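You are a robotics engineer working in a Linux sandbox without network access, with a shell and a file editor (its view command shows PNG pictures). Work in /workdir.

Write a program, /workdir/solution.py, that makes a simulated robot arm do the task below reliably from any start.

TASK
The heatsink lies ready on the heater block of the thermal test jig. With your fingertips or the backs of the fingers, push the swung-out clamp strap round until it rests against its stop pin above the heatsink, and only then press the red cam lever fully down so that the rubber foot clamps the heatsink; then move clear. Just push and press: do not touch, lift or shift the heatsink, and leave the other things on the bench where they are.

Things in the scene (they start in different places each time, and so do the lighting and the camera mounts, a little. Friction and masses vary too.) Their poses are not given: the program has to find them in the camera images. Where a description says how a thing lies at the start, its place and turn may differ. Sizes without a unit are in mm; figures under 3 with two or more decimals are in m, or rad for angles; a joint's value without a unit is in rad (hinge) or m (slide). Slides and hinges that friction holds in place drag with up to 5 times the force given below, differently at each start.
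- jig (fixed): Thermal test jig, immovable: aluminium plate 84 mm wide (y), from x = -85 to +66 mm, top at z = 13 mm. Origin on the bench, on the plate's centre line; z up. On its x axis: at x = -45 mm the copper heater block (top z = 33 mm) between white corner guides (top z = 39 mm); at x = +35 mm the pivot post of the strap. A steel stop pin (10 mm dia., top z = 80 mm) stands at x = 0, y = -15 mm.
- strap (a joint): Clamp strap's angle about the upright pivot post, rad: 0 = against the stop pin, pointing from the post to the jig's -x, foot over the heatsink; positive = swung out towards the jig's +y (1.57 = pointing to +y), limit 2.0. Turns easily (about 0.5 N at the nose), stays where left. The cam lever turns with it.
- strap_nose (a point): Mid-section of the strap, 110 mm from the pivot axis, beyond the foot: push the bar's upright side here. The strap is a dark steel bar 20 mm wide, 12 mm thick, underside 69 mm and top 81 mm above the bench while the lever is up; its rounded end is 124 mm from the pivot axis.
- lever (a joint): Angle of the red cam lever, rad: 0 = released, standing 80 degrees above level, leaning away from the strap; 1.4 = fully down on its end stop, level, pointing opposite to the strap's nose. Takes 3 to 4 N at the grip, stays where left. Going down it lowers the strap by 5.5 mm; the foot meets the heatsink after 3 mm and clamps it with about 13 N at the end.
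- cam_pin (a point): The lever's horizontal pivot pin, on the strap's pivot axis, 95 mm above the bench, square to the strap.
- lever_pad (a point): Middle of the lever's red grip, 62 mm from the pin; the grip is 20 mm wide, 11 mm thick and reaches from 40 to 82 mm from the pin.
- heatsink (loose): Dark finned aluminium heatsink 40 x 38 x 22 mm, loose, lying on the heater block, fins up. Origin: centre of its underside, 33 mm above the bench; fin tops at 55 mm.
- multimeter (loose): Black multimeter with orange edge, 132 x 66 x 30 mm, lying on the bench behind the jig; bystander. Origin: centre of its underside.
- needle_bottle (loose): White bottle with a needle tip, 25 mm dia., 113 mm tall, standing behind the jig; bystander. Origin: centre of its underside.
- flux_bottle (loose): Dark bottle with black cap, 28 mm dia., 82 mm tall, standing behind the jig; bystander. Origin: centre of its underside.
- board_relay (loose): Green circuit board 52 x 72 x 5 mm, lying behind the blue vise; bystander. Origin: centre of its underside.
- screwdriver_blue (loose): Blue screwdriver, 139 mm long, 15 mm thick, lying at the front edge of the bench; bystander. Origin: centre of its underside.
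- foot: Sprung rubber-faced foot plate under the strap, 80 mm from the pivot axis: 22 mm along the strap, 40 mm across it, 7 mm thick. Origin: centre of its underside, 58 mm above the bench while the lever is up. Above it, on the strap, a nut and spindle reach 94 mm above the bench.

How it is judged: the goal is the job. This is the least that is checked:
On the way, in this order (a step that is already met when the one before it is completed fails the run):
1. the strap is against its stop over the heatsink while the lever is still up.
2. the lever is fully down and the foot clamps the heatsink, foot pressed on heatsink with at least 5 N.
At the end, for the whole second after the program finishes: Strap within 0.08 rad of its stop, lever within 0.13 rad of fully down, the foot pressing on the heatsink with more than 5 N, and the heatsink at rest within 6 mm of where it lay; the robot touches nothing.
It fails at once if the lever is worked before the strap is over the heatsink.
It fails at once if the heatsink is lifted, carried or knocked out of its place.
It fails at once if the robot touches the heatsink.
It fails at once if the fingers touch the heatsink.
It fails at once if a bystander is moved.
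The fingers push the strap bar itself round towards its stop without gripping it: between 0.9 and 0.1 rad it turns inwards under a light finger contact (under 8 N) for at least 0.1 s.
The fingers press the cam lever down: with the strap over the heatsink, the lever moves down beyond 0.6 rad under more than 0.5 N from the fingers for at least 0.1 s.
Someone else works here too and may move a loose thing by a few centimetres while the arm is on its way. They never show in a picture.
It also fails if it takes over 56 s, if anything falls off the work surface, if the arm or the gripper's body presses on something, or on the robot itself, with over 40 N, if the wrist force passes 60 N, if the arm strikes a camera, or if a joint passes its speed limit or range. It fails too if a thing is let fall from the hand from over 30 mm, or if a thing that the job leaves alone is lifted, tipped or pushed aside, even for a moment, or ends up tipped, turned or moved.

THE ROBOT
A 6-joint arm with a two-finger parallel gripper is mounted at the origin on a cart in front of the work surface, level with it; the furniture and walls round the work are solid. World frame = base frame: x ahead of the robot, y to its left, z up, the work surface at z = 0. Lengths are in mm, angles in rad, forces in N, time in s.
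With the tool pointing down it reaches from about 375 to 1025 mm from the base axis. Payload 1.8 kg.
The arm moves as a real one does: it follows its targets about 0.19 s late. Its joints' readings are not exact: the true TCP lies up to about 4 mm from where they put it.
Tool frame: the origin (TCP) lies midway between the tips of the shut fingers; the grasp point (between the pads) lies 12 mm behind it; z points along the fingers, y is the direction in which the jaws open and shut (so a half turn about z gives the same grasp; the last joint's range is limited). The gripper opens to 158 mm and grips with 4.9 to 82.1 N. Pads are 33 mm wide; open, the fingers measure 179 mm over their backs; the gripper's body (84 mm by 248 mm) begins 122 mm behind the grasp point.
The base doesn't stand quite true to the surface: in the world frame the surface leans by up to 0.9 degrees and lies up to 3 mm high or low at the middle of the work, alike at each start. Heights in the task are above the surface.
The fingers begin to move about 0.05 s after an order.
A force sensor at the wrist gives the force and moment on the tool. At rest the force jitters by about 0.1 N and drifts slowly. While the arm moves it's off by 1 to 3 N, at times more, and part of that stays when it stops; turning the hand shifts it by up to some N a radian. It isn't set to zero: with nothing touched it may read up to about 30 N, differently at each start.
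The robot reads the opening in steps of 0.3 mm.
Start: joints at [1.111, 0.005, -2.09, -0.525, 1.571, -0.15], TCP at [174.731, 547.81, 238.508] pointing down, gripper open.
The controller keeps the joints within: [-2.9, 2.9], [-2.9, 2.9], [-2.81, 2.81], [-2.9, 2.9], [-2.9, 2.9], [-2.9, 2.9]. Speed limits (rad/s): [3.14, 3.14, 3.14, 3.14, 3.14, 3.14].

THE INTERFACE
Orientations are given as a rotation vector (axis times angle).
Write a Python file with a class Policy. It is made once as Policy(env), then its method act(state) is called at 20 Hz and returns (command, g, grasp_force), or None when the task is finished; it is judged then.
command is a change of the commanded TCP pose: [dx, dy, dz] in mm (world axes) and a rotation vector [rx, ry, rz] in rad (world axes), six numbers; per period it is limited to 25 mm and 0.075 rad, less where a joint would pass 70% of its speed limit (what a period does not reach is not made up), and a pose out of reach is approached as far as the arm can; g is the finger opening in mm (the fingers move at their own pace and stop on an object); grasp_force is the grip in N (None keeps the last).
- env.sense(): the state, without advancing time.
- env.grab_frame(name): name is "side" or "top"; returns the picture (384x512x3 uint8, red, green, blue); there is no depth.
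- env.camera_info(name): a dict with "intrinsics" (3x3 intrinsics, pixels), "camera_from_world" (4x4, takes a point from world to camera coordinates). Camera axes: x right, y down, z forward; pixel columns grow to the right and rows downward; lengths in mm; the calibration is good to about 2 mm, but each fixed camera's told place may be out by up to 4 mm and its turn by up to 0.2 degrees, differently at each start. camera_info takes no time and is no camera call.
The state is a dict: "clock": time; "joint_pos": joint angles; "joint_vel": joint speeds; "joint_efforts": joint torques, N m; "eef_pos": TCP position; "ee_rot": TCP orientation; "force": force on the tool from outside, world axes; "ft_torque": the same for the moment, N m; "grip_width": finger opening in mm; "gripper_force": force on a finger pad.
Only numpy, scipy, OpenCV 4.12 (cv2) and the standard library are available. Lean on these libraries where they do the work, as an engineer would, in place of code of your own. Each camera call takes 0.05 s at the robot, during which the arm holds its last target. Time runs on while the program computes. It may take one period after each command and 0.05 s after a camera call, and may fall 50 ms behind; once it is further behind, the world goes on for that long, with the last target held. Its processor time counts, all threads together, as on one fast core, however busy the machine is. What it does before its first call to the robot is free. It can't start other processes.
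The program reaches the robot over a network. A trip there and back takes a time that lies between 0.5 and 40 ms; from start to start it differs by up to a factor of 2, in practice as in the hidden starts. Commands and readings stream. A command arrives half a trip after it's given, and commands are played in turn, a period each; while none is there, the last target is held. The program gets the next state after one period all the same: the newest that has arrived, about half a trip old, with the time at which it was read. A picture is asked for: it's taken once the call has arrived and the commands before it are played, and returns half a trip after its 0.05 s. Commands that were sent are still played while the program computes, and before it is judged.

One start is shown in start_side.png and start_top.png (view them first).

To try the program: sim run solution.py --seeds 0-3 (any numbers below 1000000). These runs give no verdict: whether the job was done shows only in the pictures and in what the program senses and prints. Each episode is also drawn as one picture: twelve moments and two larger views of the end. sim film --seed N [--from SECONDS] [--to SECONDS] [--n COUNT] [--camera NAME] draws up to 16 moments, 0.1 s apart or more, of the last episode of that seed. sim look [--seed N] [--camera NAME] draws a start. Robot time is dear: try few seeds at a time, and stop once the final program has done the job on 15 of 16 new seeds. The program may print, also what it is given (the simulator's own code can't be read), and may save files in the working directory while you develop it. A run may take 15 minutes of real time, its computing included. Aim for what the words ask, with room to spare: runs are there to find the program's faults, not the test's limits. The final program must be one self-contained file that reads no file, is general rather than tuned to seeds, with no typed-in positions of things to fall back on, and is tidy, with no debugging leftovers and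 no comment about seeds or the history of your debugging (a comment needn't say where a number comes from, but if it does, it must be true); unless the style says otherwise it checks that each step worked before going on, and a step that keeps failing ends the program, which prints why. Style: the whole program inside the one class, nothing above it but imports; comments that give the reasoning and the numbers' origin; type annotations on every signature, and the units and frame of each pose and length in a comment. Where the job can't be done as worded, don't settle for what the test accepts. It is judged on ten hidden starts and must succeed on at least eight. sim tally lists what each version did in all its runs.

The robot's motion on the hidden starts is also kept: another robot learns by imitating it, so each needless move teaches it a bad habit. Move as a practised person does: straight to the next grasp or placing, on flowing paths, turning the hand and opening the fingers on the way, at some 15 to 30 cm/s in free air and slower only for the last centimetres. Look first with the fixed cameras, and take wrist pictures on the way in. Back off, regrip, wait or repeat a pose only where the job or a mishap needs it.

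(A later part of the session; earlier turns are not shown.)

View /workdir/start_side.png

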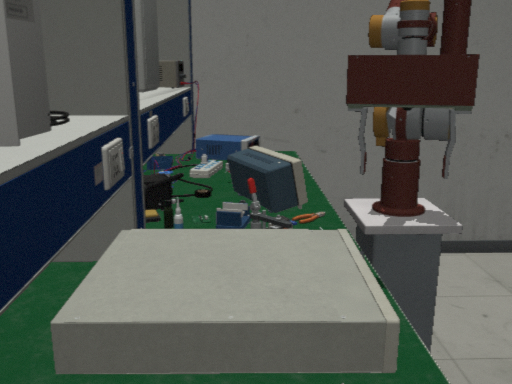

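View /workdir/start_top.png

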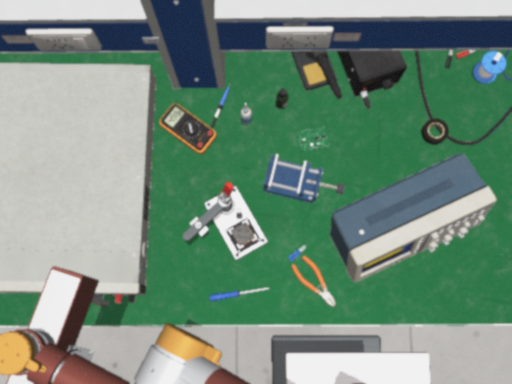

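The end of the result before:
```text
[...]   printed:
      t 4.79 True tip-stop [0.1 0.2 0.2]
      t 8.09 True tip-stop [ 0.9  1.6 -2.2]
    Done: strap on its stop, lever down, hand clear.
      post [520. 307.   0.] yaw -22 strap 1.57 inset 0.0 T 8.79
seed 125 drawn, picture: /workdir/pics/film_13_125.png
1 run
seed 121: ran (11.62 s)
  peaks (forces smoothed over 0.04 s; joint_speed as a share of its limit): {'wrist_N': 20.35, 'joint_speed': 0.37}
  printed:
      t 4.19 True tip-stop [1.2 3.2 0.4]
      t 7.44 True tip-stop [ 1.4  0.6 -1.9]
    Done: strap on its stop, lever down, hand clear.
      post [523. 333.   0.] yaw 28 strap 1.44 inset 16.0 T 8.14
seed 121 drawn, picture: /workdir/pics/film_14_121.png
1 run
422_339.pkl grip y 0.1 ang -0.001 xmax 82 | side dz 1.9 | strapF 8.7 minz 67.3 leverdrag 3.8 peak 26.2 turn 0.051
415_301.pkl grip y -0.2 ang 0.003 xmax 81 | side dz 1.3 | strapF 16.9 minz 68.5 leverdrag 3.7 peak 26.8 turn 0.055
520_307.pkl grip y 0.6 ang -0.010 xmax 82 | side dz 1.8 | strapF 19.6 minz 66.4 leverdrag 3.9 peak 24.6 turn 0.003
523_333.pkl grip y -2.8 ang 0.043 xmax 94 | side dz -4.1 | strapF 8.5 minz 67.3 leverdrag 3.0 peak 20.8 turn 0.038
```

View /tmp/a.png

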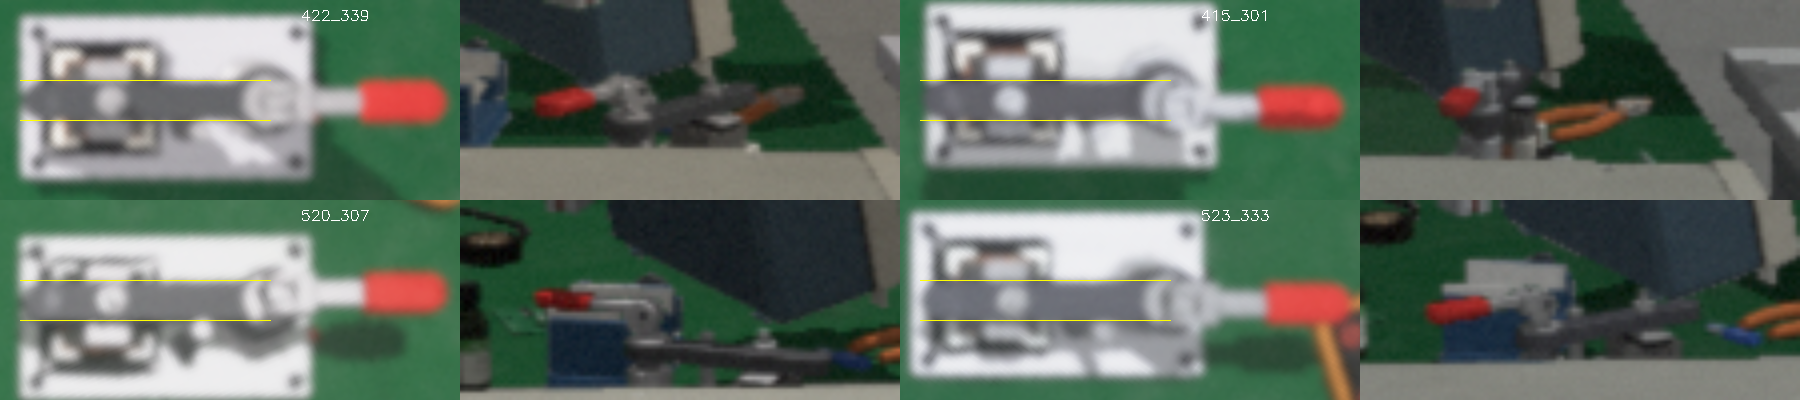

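```bash
cd /workdir; cat > pl.py <<'E'
import pickle,sys,numpy as np
np.set_printoptions(suppress=True,linewidth=200,precision=1,threshold=99999)
l=pickle.load(open('logs/%s.pkl'%sys.argv[1],'rb'))['log'];l[:,0]*=10
print(l[(l[:,0]>10*float(sys.argv[2]))&(l[:,0]<10*float(sys.argv[3])),:11])
E
python pl.py 520_307 3.6 5.8; python pl.py 415_301 4.3 6.0; python pl.py 422_339 1.4 5; python pl.py 422_339 6.3 9
```

```text
[[  36.4    1.   -93.3   73.8   69.   -69.2   99.6   69.9   -3.8    0.5    0.4]
 [  36.9    1.   -96.9   67.8   69.   -75.2   95.8   70.1   -3.9    1.2   -0. ]
 [  37.4    1.  -100.1   61.6   69.   -80.7   91.6   70.3   -4.2    2.3   -1.6]
 [  37.9    1.  -102.9   55.2   69.   -85.3   86.5   70.4   -3.7    3.8   -2. ]
 [  38.4    1.  -105.2   48.6   69.   -89.6   81.1   70.5   -4.1    3.4   -2.2]
 [  38.9    1.  -106.9   42.6   69.   -93.7   75.6   70.6   -5.1    2.3   -0.2]
 [  39.4    1.  -107.8   38.2   69.   -97.4   69.8   70.7   -3.9    2.3    0.8]
 [  39.9    1.  -108.3   35.5   69.  -101.3   64.1   70.8   -4.4    3.2   -0.6]
 [  40.4    1.  -108.5   34.3   69.  -105.3   58.6   70.9   -5.     2.6   -0.9]
 [  40.9    1.  -108.5   33.4   69.  -108.9   53.3   70.9   -5.2    2.8   -1.4]
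 [  41.4    1.  -108.5   32.5   69.  -111.    48.5   70.9   -6.1    3.1    0.3]
 [  41.9    1.  -108.6   31.6   69.  -112.    44.6   70.8   -5.8    2.1    1.2]
 [  42.4    1.  -108.6   30.7   69.  -112.6   42.    70.7   -7.     2.7    1.6]
 [  42.9    1.  -108.7   29.8   69.  -112.7   39.9   70.6   -6.8    3.1    1.1]
 [  43.4    1.  -108.7   28.9   69.  -112.5   37.8   70.1   -7.2    3.5    1.5]
 [  43.9    1.  -108.7   28.    69.  -112.    35.8   69.7   -7.8    3.     0.8]
 [  44.4    1.  -108.8   27.1   69.  -111.3   34.    69.3   -7.     2.9   -0.1]
 [  44.9    1.  -108.8   26.2   69.  -110.8   32.4   69.1   -7.1    2.8    0.4]
 [  45.4    1.  -108.8   25.3   69.  -110.1   30.8   69.    -6.9    2.     1.2]
 [  45.9    1.  -108.9   24.4   69.  -109.9   29.7   68.9   -7.7    2.5    0.7]
 [  46.4    1.  -108.9   23.5   69.  -109.7   28.6   68.9   -7.9    2.6    0.1]
 [  46.9    1.  -109.    22.6   69.  -109.4   27.5   68.8   -7.2    2.3    0.4]
 [  47.4    1.  -109.    21.7   69.  -109.4   26.9   69.    -5.9    5.2   -2.2]
 [  47.9    3.  -109.4   27.6   69.2 -109.4   26.7   69.2   -4.9    8.9   -6.3]
 [  48.4    3.  -109.4   30.2   69.6 -109.4   26.5   69.4   -3.4   11.9  -10.2]
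 [  48.9    3.  -109.4   34.2   71.2 -109.4   26.4   69.5   -1.5   14.8  -13.6]
 [  49.4    3.  -109.2   38.7   75.3 -109.4   26.5   69.5   -1.7   15.2  -13.5]
 [  49.9    3.  -108.5   42.2   82.3 -109.4   26.4   69.6   -2.1   14.   -14.2]
 [  50.4    3.  -107.    43.9   91.6 -109.1   27.    70.    -9.6    5.9   -5.6]
 [  50.9    3.  -104.6   43.4  102.2 -106.7   27.4   71.5   -6.9    0.5   -0.8]
 [  51.4    3.  -101.3   41.2  112.5 -104.5   29.9   73.6   -3.9    0.2    0. ]
 [  51.9    3.   -97.1   37.6  122.  -104.7   32.5   76.5   -5.6    1.3   -1.8]
 [  52.4    3.   -92.    33.2  130.6 -104.5   34.6   82.4   -5.3    1.    -1.4]
 [  52.9    3.   -86.    28.   138.3 -102.2   36.    90.8   -4.1    1.4   -0.8]
 [  53.4    3.   -79.1   22.4  144.8 -101.1   37.3  100.4   -8.7    2.2    0.3]
 [  53.9    3.   -71.4   16.8  150.1  -99.3   36.9  110.    -8.8    3.1    0.3]
 [  54.4    3.   -62.8   11.3  154.3  -94.8   33.9  119.    -4.8   -0.2    0.4]
 [  54.9    3.   -53.5    6.4  157.4  -89.9   30.2  127.3   -5.6    0.8    0.9]
 [  55.4    3.   -43.8    2.4  159.4  -84.5   26.   134.9   -7.1    2.5    0.1]
 [  55.9    3.   -35.1   -0.2  160.4  -77.7   21.   141.3   -7.5    2.1    0.2]
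 [  56.4    3.   -27.8   -1.5  160.8  -70.    15.9  146.7   -6.2   -0.5   -0.2]
 [  56.9    3.   -22.2   -1.9  160.9  -61.8   11.   151.    -6.5    0.8    1.5]
 [  57.4    3.   -18.3   -2.   161.   -53.1    6.6  154.2   -5.5   -0.6    1. ]
 [  57.9    3.   -14.8   -2.   161.   -44.6    3.   156.3   -5.2    1.1    0.2]]
[[  43.4    1.  -108.5   34.7   69.  -101.3   61.8   68.7   -1.5    1.     2.1]
 [  43.9    1.  -108.5   33.8   69.  -104.6   56.7   68.5   -3.2   -0.     1.6]
 [  44.4    1.  -108.5   32.9   69.  -106.5   51.1   68.5   -1.6    1.4    1.1]
 [  44.9    1.  -108.6   32.    69.  -108.1   45.7   68.6   -2.3    0.1   -1.5]
 [  45.4    1.  -108.6   31.1   69.  -109.    41.6   68.6   -2.4    0.7   -0.7]
 [  45.9    1.  -108.6   30.2   69.  -109.4   38.7   68.6   -3.9    0.7   -0.5]
 [  46.4    1.  -108.7   29.3   69.  -109.4   36.5   68.7   -3.4    1.1    0.4]
 [  46.9    1.  -108.7   28.4   69.  -109.4   34.8   68.7   -4.     1.4    0.3]
 [  47.4    1.  -108.8   27.5   69.  -109.3   33.4   68.7   -3.4    1.1    0.2]
 [  47.9    1.  -108.8   26.6   69.  -109.2   32.2   68.8   -3.7    1.9    0.2]
 [  48.4    1.  -108.8   25.7   69.  -109.1   31.1   68.8   -3.2    1.3    1. ]
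 [  48.9    1.  -108.9   24.8   69.  -109.    30.    68.9   -2.5    1.8    0.5]
 [  49.4    1.  -108.9   23.9   69.  -108.9   29.    68.9   -2.9    1.6    0.8]
 [  49.9    1.  -108.9   23.    69.  -108.8   28.    68.9   -2.9    1.5    0.8]
 [  50.4    1.  -109.    22.1   69.  -108.8   27.    69.    -3.1    1.2    0.5]
 [  50.9    1.  -109.    21.2   69.  -108.8   26.2   68.9   -4.7    3.1    2.5]
 [  51.4    3.  -108.7   27.1   68.7 -108.7   26.2   68.7   -4.6    6.2    4.7]
 [  51.9    3.  -108.7   29.6   69.  -108.8   25.9   68.4   -7.3   10.5   10.7]
 [  52.4    3.  -108.7   33.7   70.7 -108.6   25.8   68.2   -7.4   11.7   10.7]
 [  52.9    3.  -108.5   38.2   74.8 -108.6   25.9   68.1   -6.6   11.5   10.2]
 [  53.4    3.  -107.8   41.7   81.7 -108.6   25.9   68.2   -6.3   11.1    8.9]
 [  53.9    3.  -106.4   43.4   91.1 -108.5   26.1   68.4   -4.5    7.6    3.5]
 [  54.4    3.  -104.    42.9  101.7 -108.6   26.6   70.    -1.4    0.9   -2.7]
 [  54.9    3.  -100.7   40.7  112.  -107.9   27.6   73.8   -2.1   -0.6   -1.1]
 [  55.4    3.   -96.6   37.3  121.5 -107.1   31.1   78.3    0.8    0.7   -0.7]
 [  55.9    3.   -91.6   32.8  130.3 -108.2   35.4   83.1   -1.9    1.    -0.3]
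 [  56.4    3.   -85.6   27.7  138.  -107.8   38.7   89.3   -1.5    2.2   -0.9]
 [  56.9    3.   -78.8   22.2  144.6 -105.3   37.9   98.4   -0.8    0.5   -0.1]
 [  57.4    3.   -71.1   16.6  150.  -101.2   35.1  108.4   -2.9    1.3    0.7]
 [  57.9    3.   -62.5   11.1  154.3  -96.7   31.7  117.8   -2.6   -0.9    2.8]
 [  58.4    3.   -53.2    6.2  157.4  -91.8   27.8  126.3   -1.6    1.6    0.6]
 [  58.9    3.   -43.5    2.3  159.4  -86.2   23.2  133.9   -1.4    0.8    1.2]
 [  59.4    3.   -34.9   -0.2  160.4  -79.8   18.3  140.9   -2.4   -1.4   -1. ]
 [  59.9    3.   -27.7   -1.5  160.8  -72.    12.8  148.1   -2.3   -1.     0.6]]
[[  14.4    1.    36.1  109.3  161.8   23.9  148.4  199.6    1.8   -6.2   -1.7]
 [  14.9    1.    38.1  104.6  153.1   27.5  140.2  194.8    2.5   -5.9    0.2]
 [  15.4    1.    39.5  101.1  143.6   31.   132.3  189.3   -0.1   -5.8    1.4]
 [  15.9    1.    40.5   98.7  133.8   34.2  125.   183.1    0.4   -4.2    1.7]
 [  16.4    1.    41.1   97.2  123.8   37.2  118.3  176.1    1.5   -3.1    2.7]
 [  16.9    1.    41.4   96.4  113.6   39.7  112.6  168.2    1.4   -4.8    1.9]
 [  17.4    1.    41.6   96.1  103.9   41.8  107.9  159.5    1.6   -6.2    2.7]
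 [  17.9    1.    41.6   96.    95.9   43.3  104.3  150.3   -0.6   -4.1    2.8]
 [  18.4    1.    41.6   95.9   89.6   44.5  101.6  140.6    0.3   -5.8    0.9]
 [  18.9    1.    41.6   95.9   85.1   45.2   99.8  130.7    0.4   -4.6    0.8]
 [  19.4    1.    41.6   95.9   81.6   45.5   98.6  120.9   -0.5   -4.4   -0.5]
 [  19.9    1.    41.6   95.9   78.1   45.4   97.8  111.7    0.6   -4.4   -0.8]
 [  20.4    1.    41.3   96.    74.6   45.3   97.4  103.9   -0.3   -3.8   -0.1]
 [  20.9    1.    40.1   96.    71.3   45.3   97.2   97.6    0.6   -3.8    0.4]
 [  21.4    1.    37.1   96.2   69.6   45.7   97.1   92.7   -0.2   -5.3    0.3]
 [  21.9    1.    33.7   96.4   69.1   46.1   97.1   88.4    1.    -4.4    1.2]
 [  22.4    1.    30.2   96.6   69.    45.5   96.9   83.9    1.8   -5.     0. ]
 [  22.9    1.    26.7   96.7   69.    43.4   96.7   79.3    1.7   -5.7   -0.9]
 [  23.4    1.    22.2   97.3   69.    40.3   96.6   75.4   -0.    -4.6   -0.7]
 [  23.9    1.    16.3   99.    69.    36.9   96.7   72.9    0.7   -5.    -0.7]
 [  24.4    1.     9.5  100.8   69.    33.9   96.8   71.3    0.4   -4.6    0.9]
 [  24.9    1.     2.6  102.1   69.    30.3   97.    69.1    1.3   -2.     0.1]
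 [  25.4    1.    -4.4  102.7   69.    25.    96.9   67.3    0.2   -3.5    0. ]
 [  25.9    1.   -11.3  102.7   69.    20.3   97.3   67.3    1.4   -3.7    0. ]
 [  26.4    1.   -18.3  102.2   69.    15.1   97.6   67.7    1.3   -4.2    0.7]
 [  26.9    1.   -25.2  101.    69.     9.1   97.5   68.     2.    -5.8   -1. ]
 [  27.4    1.   -32.    99.3   69.     2.6   97.8   68.4    1.6   -6.4    0.5]
 [  27.9    1.   -38.6   97.    69.    -3.6   98.2   68.9    1.6   -5.9    2. ]
 [  28.4    1.   -45.    94.2   69.   -10.2   98.1   69.2    3.    -5.6    1. ]
 [  28.9    1.   -51.1   90.8   69.   -17.    98.4   69.3    2.9   -5.2   -0.8]
 [  29.4    1.   -57.    86.9   69.   -24.    98.7   69.4    0.8   -3.9   -1.2]
 [  29.9    1.   -63.5   84.4   69.   -30.8   98.2   69.5    1.6   -4.1   -0.5]
 [  30.4    1.   -69.8   81.4   69.   -37.4   96.1   69.6    2.1   -3.5   -0.3]
 [  30.9    1.   -75.9   77.9   69.   -43.7   93.8   69.7    3.    -4.3    0.2]
 [  31.4    1.   -81.7   74.    69.   -49.8   91.    69.8    1.9   -4.     1.1]
 [  31.9    1.   -87.2   69.7   69.   -56.1   88.1   69.8    2.4   -2.7    1.6]
 [  32.4    1.   -92.3   64.9   69.   -62.3   85.3   69.9    0.3   -4.1   -0.6]
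 [  32.9    1.   -97.1   59.8   69.   -68.5   82.    69.9    0.5   -3.8   -0.2]
 [  33.4    1.  -101.6   54.4   69.   -74.5   78.5   69.9    1.6   -3.5   -0.7]
 [  33.9    1.  -105.2   48.5   69.   -80.2   74.5   70.     2.2   -3.8    0.1]
 [  34.4    1.  -106.9   42.5   69.   -85.7   70.    69.9    1.1   -1.9    0.6]
 [  34.9    1.  -107.9   38.1   69.   -91.    65.1   69.7    2.6   -2.9    0.6]
 [  35.4    1.  -108.4   35.4   69.   -95.8   59.9   69.6    1.3   -3.5    0.7]
 [  35.9    1.  -108.5   34.3   69.   -99.9   54.4   69.5    0.9   -3.6    0. ]
 [  36.4    1.  -108.5   33.4   69.  -103.    48.9   69.3    1.1   -5.4    0.5]
 [  36.9    1.  -108.5   32.5   69.  -105.    44.1   69.3    0.3   -5.3   -0.2]
 [  37.4    1.  -108.6   31.6   69.  -106.2   40.3   69.3   -0.4   -5.4    0.9]
 [  37.9    1.  -108.6   30.7   69.  -106.9   37.6   69.3    1.1   -4.4    0.1]
 [  38.4    1.  -108.7   29.8   69.  -107.3   35.6   69.3    0.4   -4.9    0.8]
 [  38.9    1.  -108.7   28.9   69.  -107.6   34.1   69.3    1.2   -4.6    0.7]
 [  39.4    1.  -108.7   28.    69.  -107.9   32.9   69.2    0.9   -4.2    0.4]
 [  39.9    1.  -108.8   27.1   69.  -108.1   31.9   69.2    1.    -4.1    0.2]
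 [  40.4    1.  -108.8   26.2   69.  -108.2   31.    69.1    0.4   -3.8    0.7]
 [  40.9    1.  -108.8   25.3   69.  -108.3   30.2   69.1    0.6   -4.4    0.9]
 [  41.4    1.  -108.9   24.4   69.  -108.3   30.1   69.1   -0.    -1.4    1.7]
 [  41.9    3.  -108.3   30.9   69.2 -108.3   30.1   69.1   -0.9    0.3    3. ]
 [  42.4    3.  -108.3   33.5   69.5 -108.3   29.9   69.1   -1.2    1.2    3.9]
 [  42.9    3.  -108.2   37.6   71.1 -108.3   29.9   69.1   -1.2    2.8    5. ]
 [  43.4    3.  -108.    42.1   75.2 -108.3   29.9   69.1   -1.4    2.1    4.4]
 [  43.9    3.  -107.3   45.5   82.3 -108.3   30.    69.1    0.     0.9    3.4]
 [  44.4    3.  -105.9   47.    91.6 -108.4   30.2   69.5    2.6   -1.8   -1.7]
 [  44.9    3.  -103.5   46.4  102.2 -109.2   30.7   70.5    0.7   -6.1    0.2]
 [  45.4    3.  -100.3   43.9  112.5 -110.5   34.8   72.3    0.6   -2.5   -0.1]
 [  45.9    3.   -96.2   40.1  121.9 -111.6   38.4   76.    -1.    -2.9   -1. ]
 [  46.4    3.   -91.3   35.4  130.5 -110.6   40.4   82.6   -1.5   -4.1   -1.7]
 [  46.9    3.   -85.5   30.   138.1 -108.    41.3   91.2   -0.6   -3.     0.1]
 [  47.4    3.   -78.8   24.1  144.6 -104.7   40.5  100.5   -0.5   -4.4   -0.1]
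 [  47.9    3.   -71.3   18.2  150.  -100.8   39.9  109.8   -0.6   -3.6    0.7]
 [  48.4    3.   -62.9   12.4  154.2  -96.6   38.   118.8   -1.6   -2.2    1.8]
 [  48.9    3.   -53.8    7.1  157.3  -91.5   33.9  127.    -1.8   -4.3    2.5]
 [  49.4    3.   -44.1    2.8  159.3  -85.6   29.7  134.4   -0.4   -3.1    0.5]
 [  49.9    3.   -35.4    0.1  160.4  -79.    24.6  140.9   -0.9   -4.1   -0.2]]
[[ 63.4   3.   54.5   1.7 107.4  48.5  -0.  124.6  -1.1  -8.    3.5]
 [ 63.9   3.   54.6   1.7 106.8  50.5   0.6 120.6   0.7  -7.5   3.2]
 [ 64.4   3.   54.6   1.7 106.1  52.2   1.1 116.8   0.4  -8.4   2.6]
 [ 64.9   3.   54.6   1.7 105.5  53.4   1.3 113.4   1.2  -7.8   3.6]
 [ 65.4   3.   54.7   1.7 104.8  54.1   1.5 110.9   2.1  -7.2   2.8]
 [ 65.9   3.   54.7   1.7 104.2  54.6   1.6 109.2   1.5  -7.5   3.2]
 [ 66.4   3.   54.7   1.7 103.5  54.9   1.6 108.    0.6  -6.7   2.9]
 [ 66.9   3.   54.7   1.8 102.9  55.2   1.6 107.2   0.4  -8.    2.8]
 [ 67.4   3.   54.8   1.8 102.3  55.4   1.6 106.5   0.3  -7.4   2.9]
 [ 67.9   3.   54.8   1.8 101.6  55.5   1.6 105.8  -0.4  -7.7   2.8]
 [ 68.4   3.   54.8   1.8 101.   55.7   1.6 105.2  -0.9  -7.2   3.4]
 [ 68.9   3.   54.8   1.8 100.3  55.8   1.6 104.6  -1.7  -7.1   3.1]
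 [ 69.4   3.   54.9   1.8  99.7  56.1   1.7 104.1  -1.   -6.9   3.3]
 [ 69.9   3.   54.9   1.8  99.   56.4   2.  103.6  -1.   -6.4   3.1]
 [ 70.4   3.   54.9   1.8  98.4  56.5   2.  103.   -0.7  -6.4   3.1]
 [ 70.9   3.   54.9   1.8  97.7  56.6   2.  102.4  -0.1  -6.6   2.8]
 [ 71.4   3.   55.    1.8  97.1  56.7   2.  101.8   0.1  -6.6   3. ]
 [ 71.9   3.   55.    1.8  96.4  56.8   2.  101.2   0.2  -6.7   3. ]
 [ 72.4   3.   55.    1.8  95.8  56.9   2.  100.5   0.9  -6.8   3.3]
 [ 72.9   3.   55.    1.9  95.1  56.9   2.   99.9   1.7  -6.8   3.7]
 [ 73.4   3.   55.1   1.9  94.5  57.    2.   99.3   2.3  -7.2   3.5]
 [ 73.9   3.   55.1   1.9  93.8  57.1   2.   98.7   2.5  -6.7   4.3]
 [ 74.4   3.   55.1   1.9  93.2  57.2   2.   98.5  -1.7  -6.1  10.7]
 [ 74.9   4.   57.4   2.   99.1  57.4   2.   98.3  -5.2  -5.4  16. ]
 [ 75.4   4.   57.4   2.  101.8  57.5   1.9  98.1  -8.2  -5.1  20.4]
 [ 75.9   4.   57.4   2.  106.1  57.6   1.9  97.9 -10.9  -4.7  24.9]
 [ 76.4   4.   57.4   2.  112.3  57.6   1.9  98.  -10.7  -4.9  23.3]
 [ 76.9   4.   57.4   2.  120.1  57.5   1.9  98.   -9.   -5.1  23.2]
 [ 77.4   4.   57.4   2.  129.7  57.2   2.   98.5   2.1  -6.9   7.1]
 [ 77.9   4.   57.4   2.  139.7  54.9   3.2  98.7   1.6  -4.7   1.6]
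 [ 78.4   4.   57.4   2.  149.1  51.3   4.5 100.   -0.4  -3.9  -2.2]
 [ 78.9   4.   57.4   2.  156.8  50.4   4.7 105.3   0.5  -4.3  -1.9]
 [ 79.4   4.   57.4   2.  162.7  51.9   4.3 114.   -0.3  -6.8   0.6]
 [ 79.9   4.   57.4   2.  166.9  53.4   4.3 123.6  -0.3  -7.    0.8]
 [ 80.4   4.   57.4   2.  169.3  54.2   4.2 132.8  -0.9  -3.7  -0.7]
 [ 80.9   4.   57.4   2.  170.   54.6   4.2 141.1   0.1  -4.9  -0.3]
 [ 81.4   4.   57.4   2.  170.   54.9   4.2 148.3   0.5  -4.9   0.1]]
```

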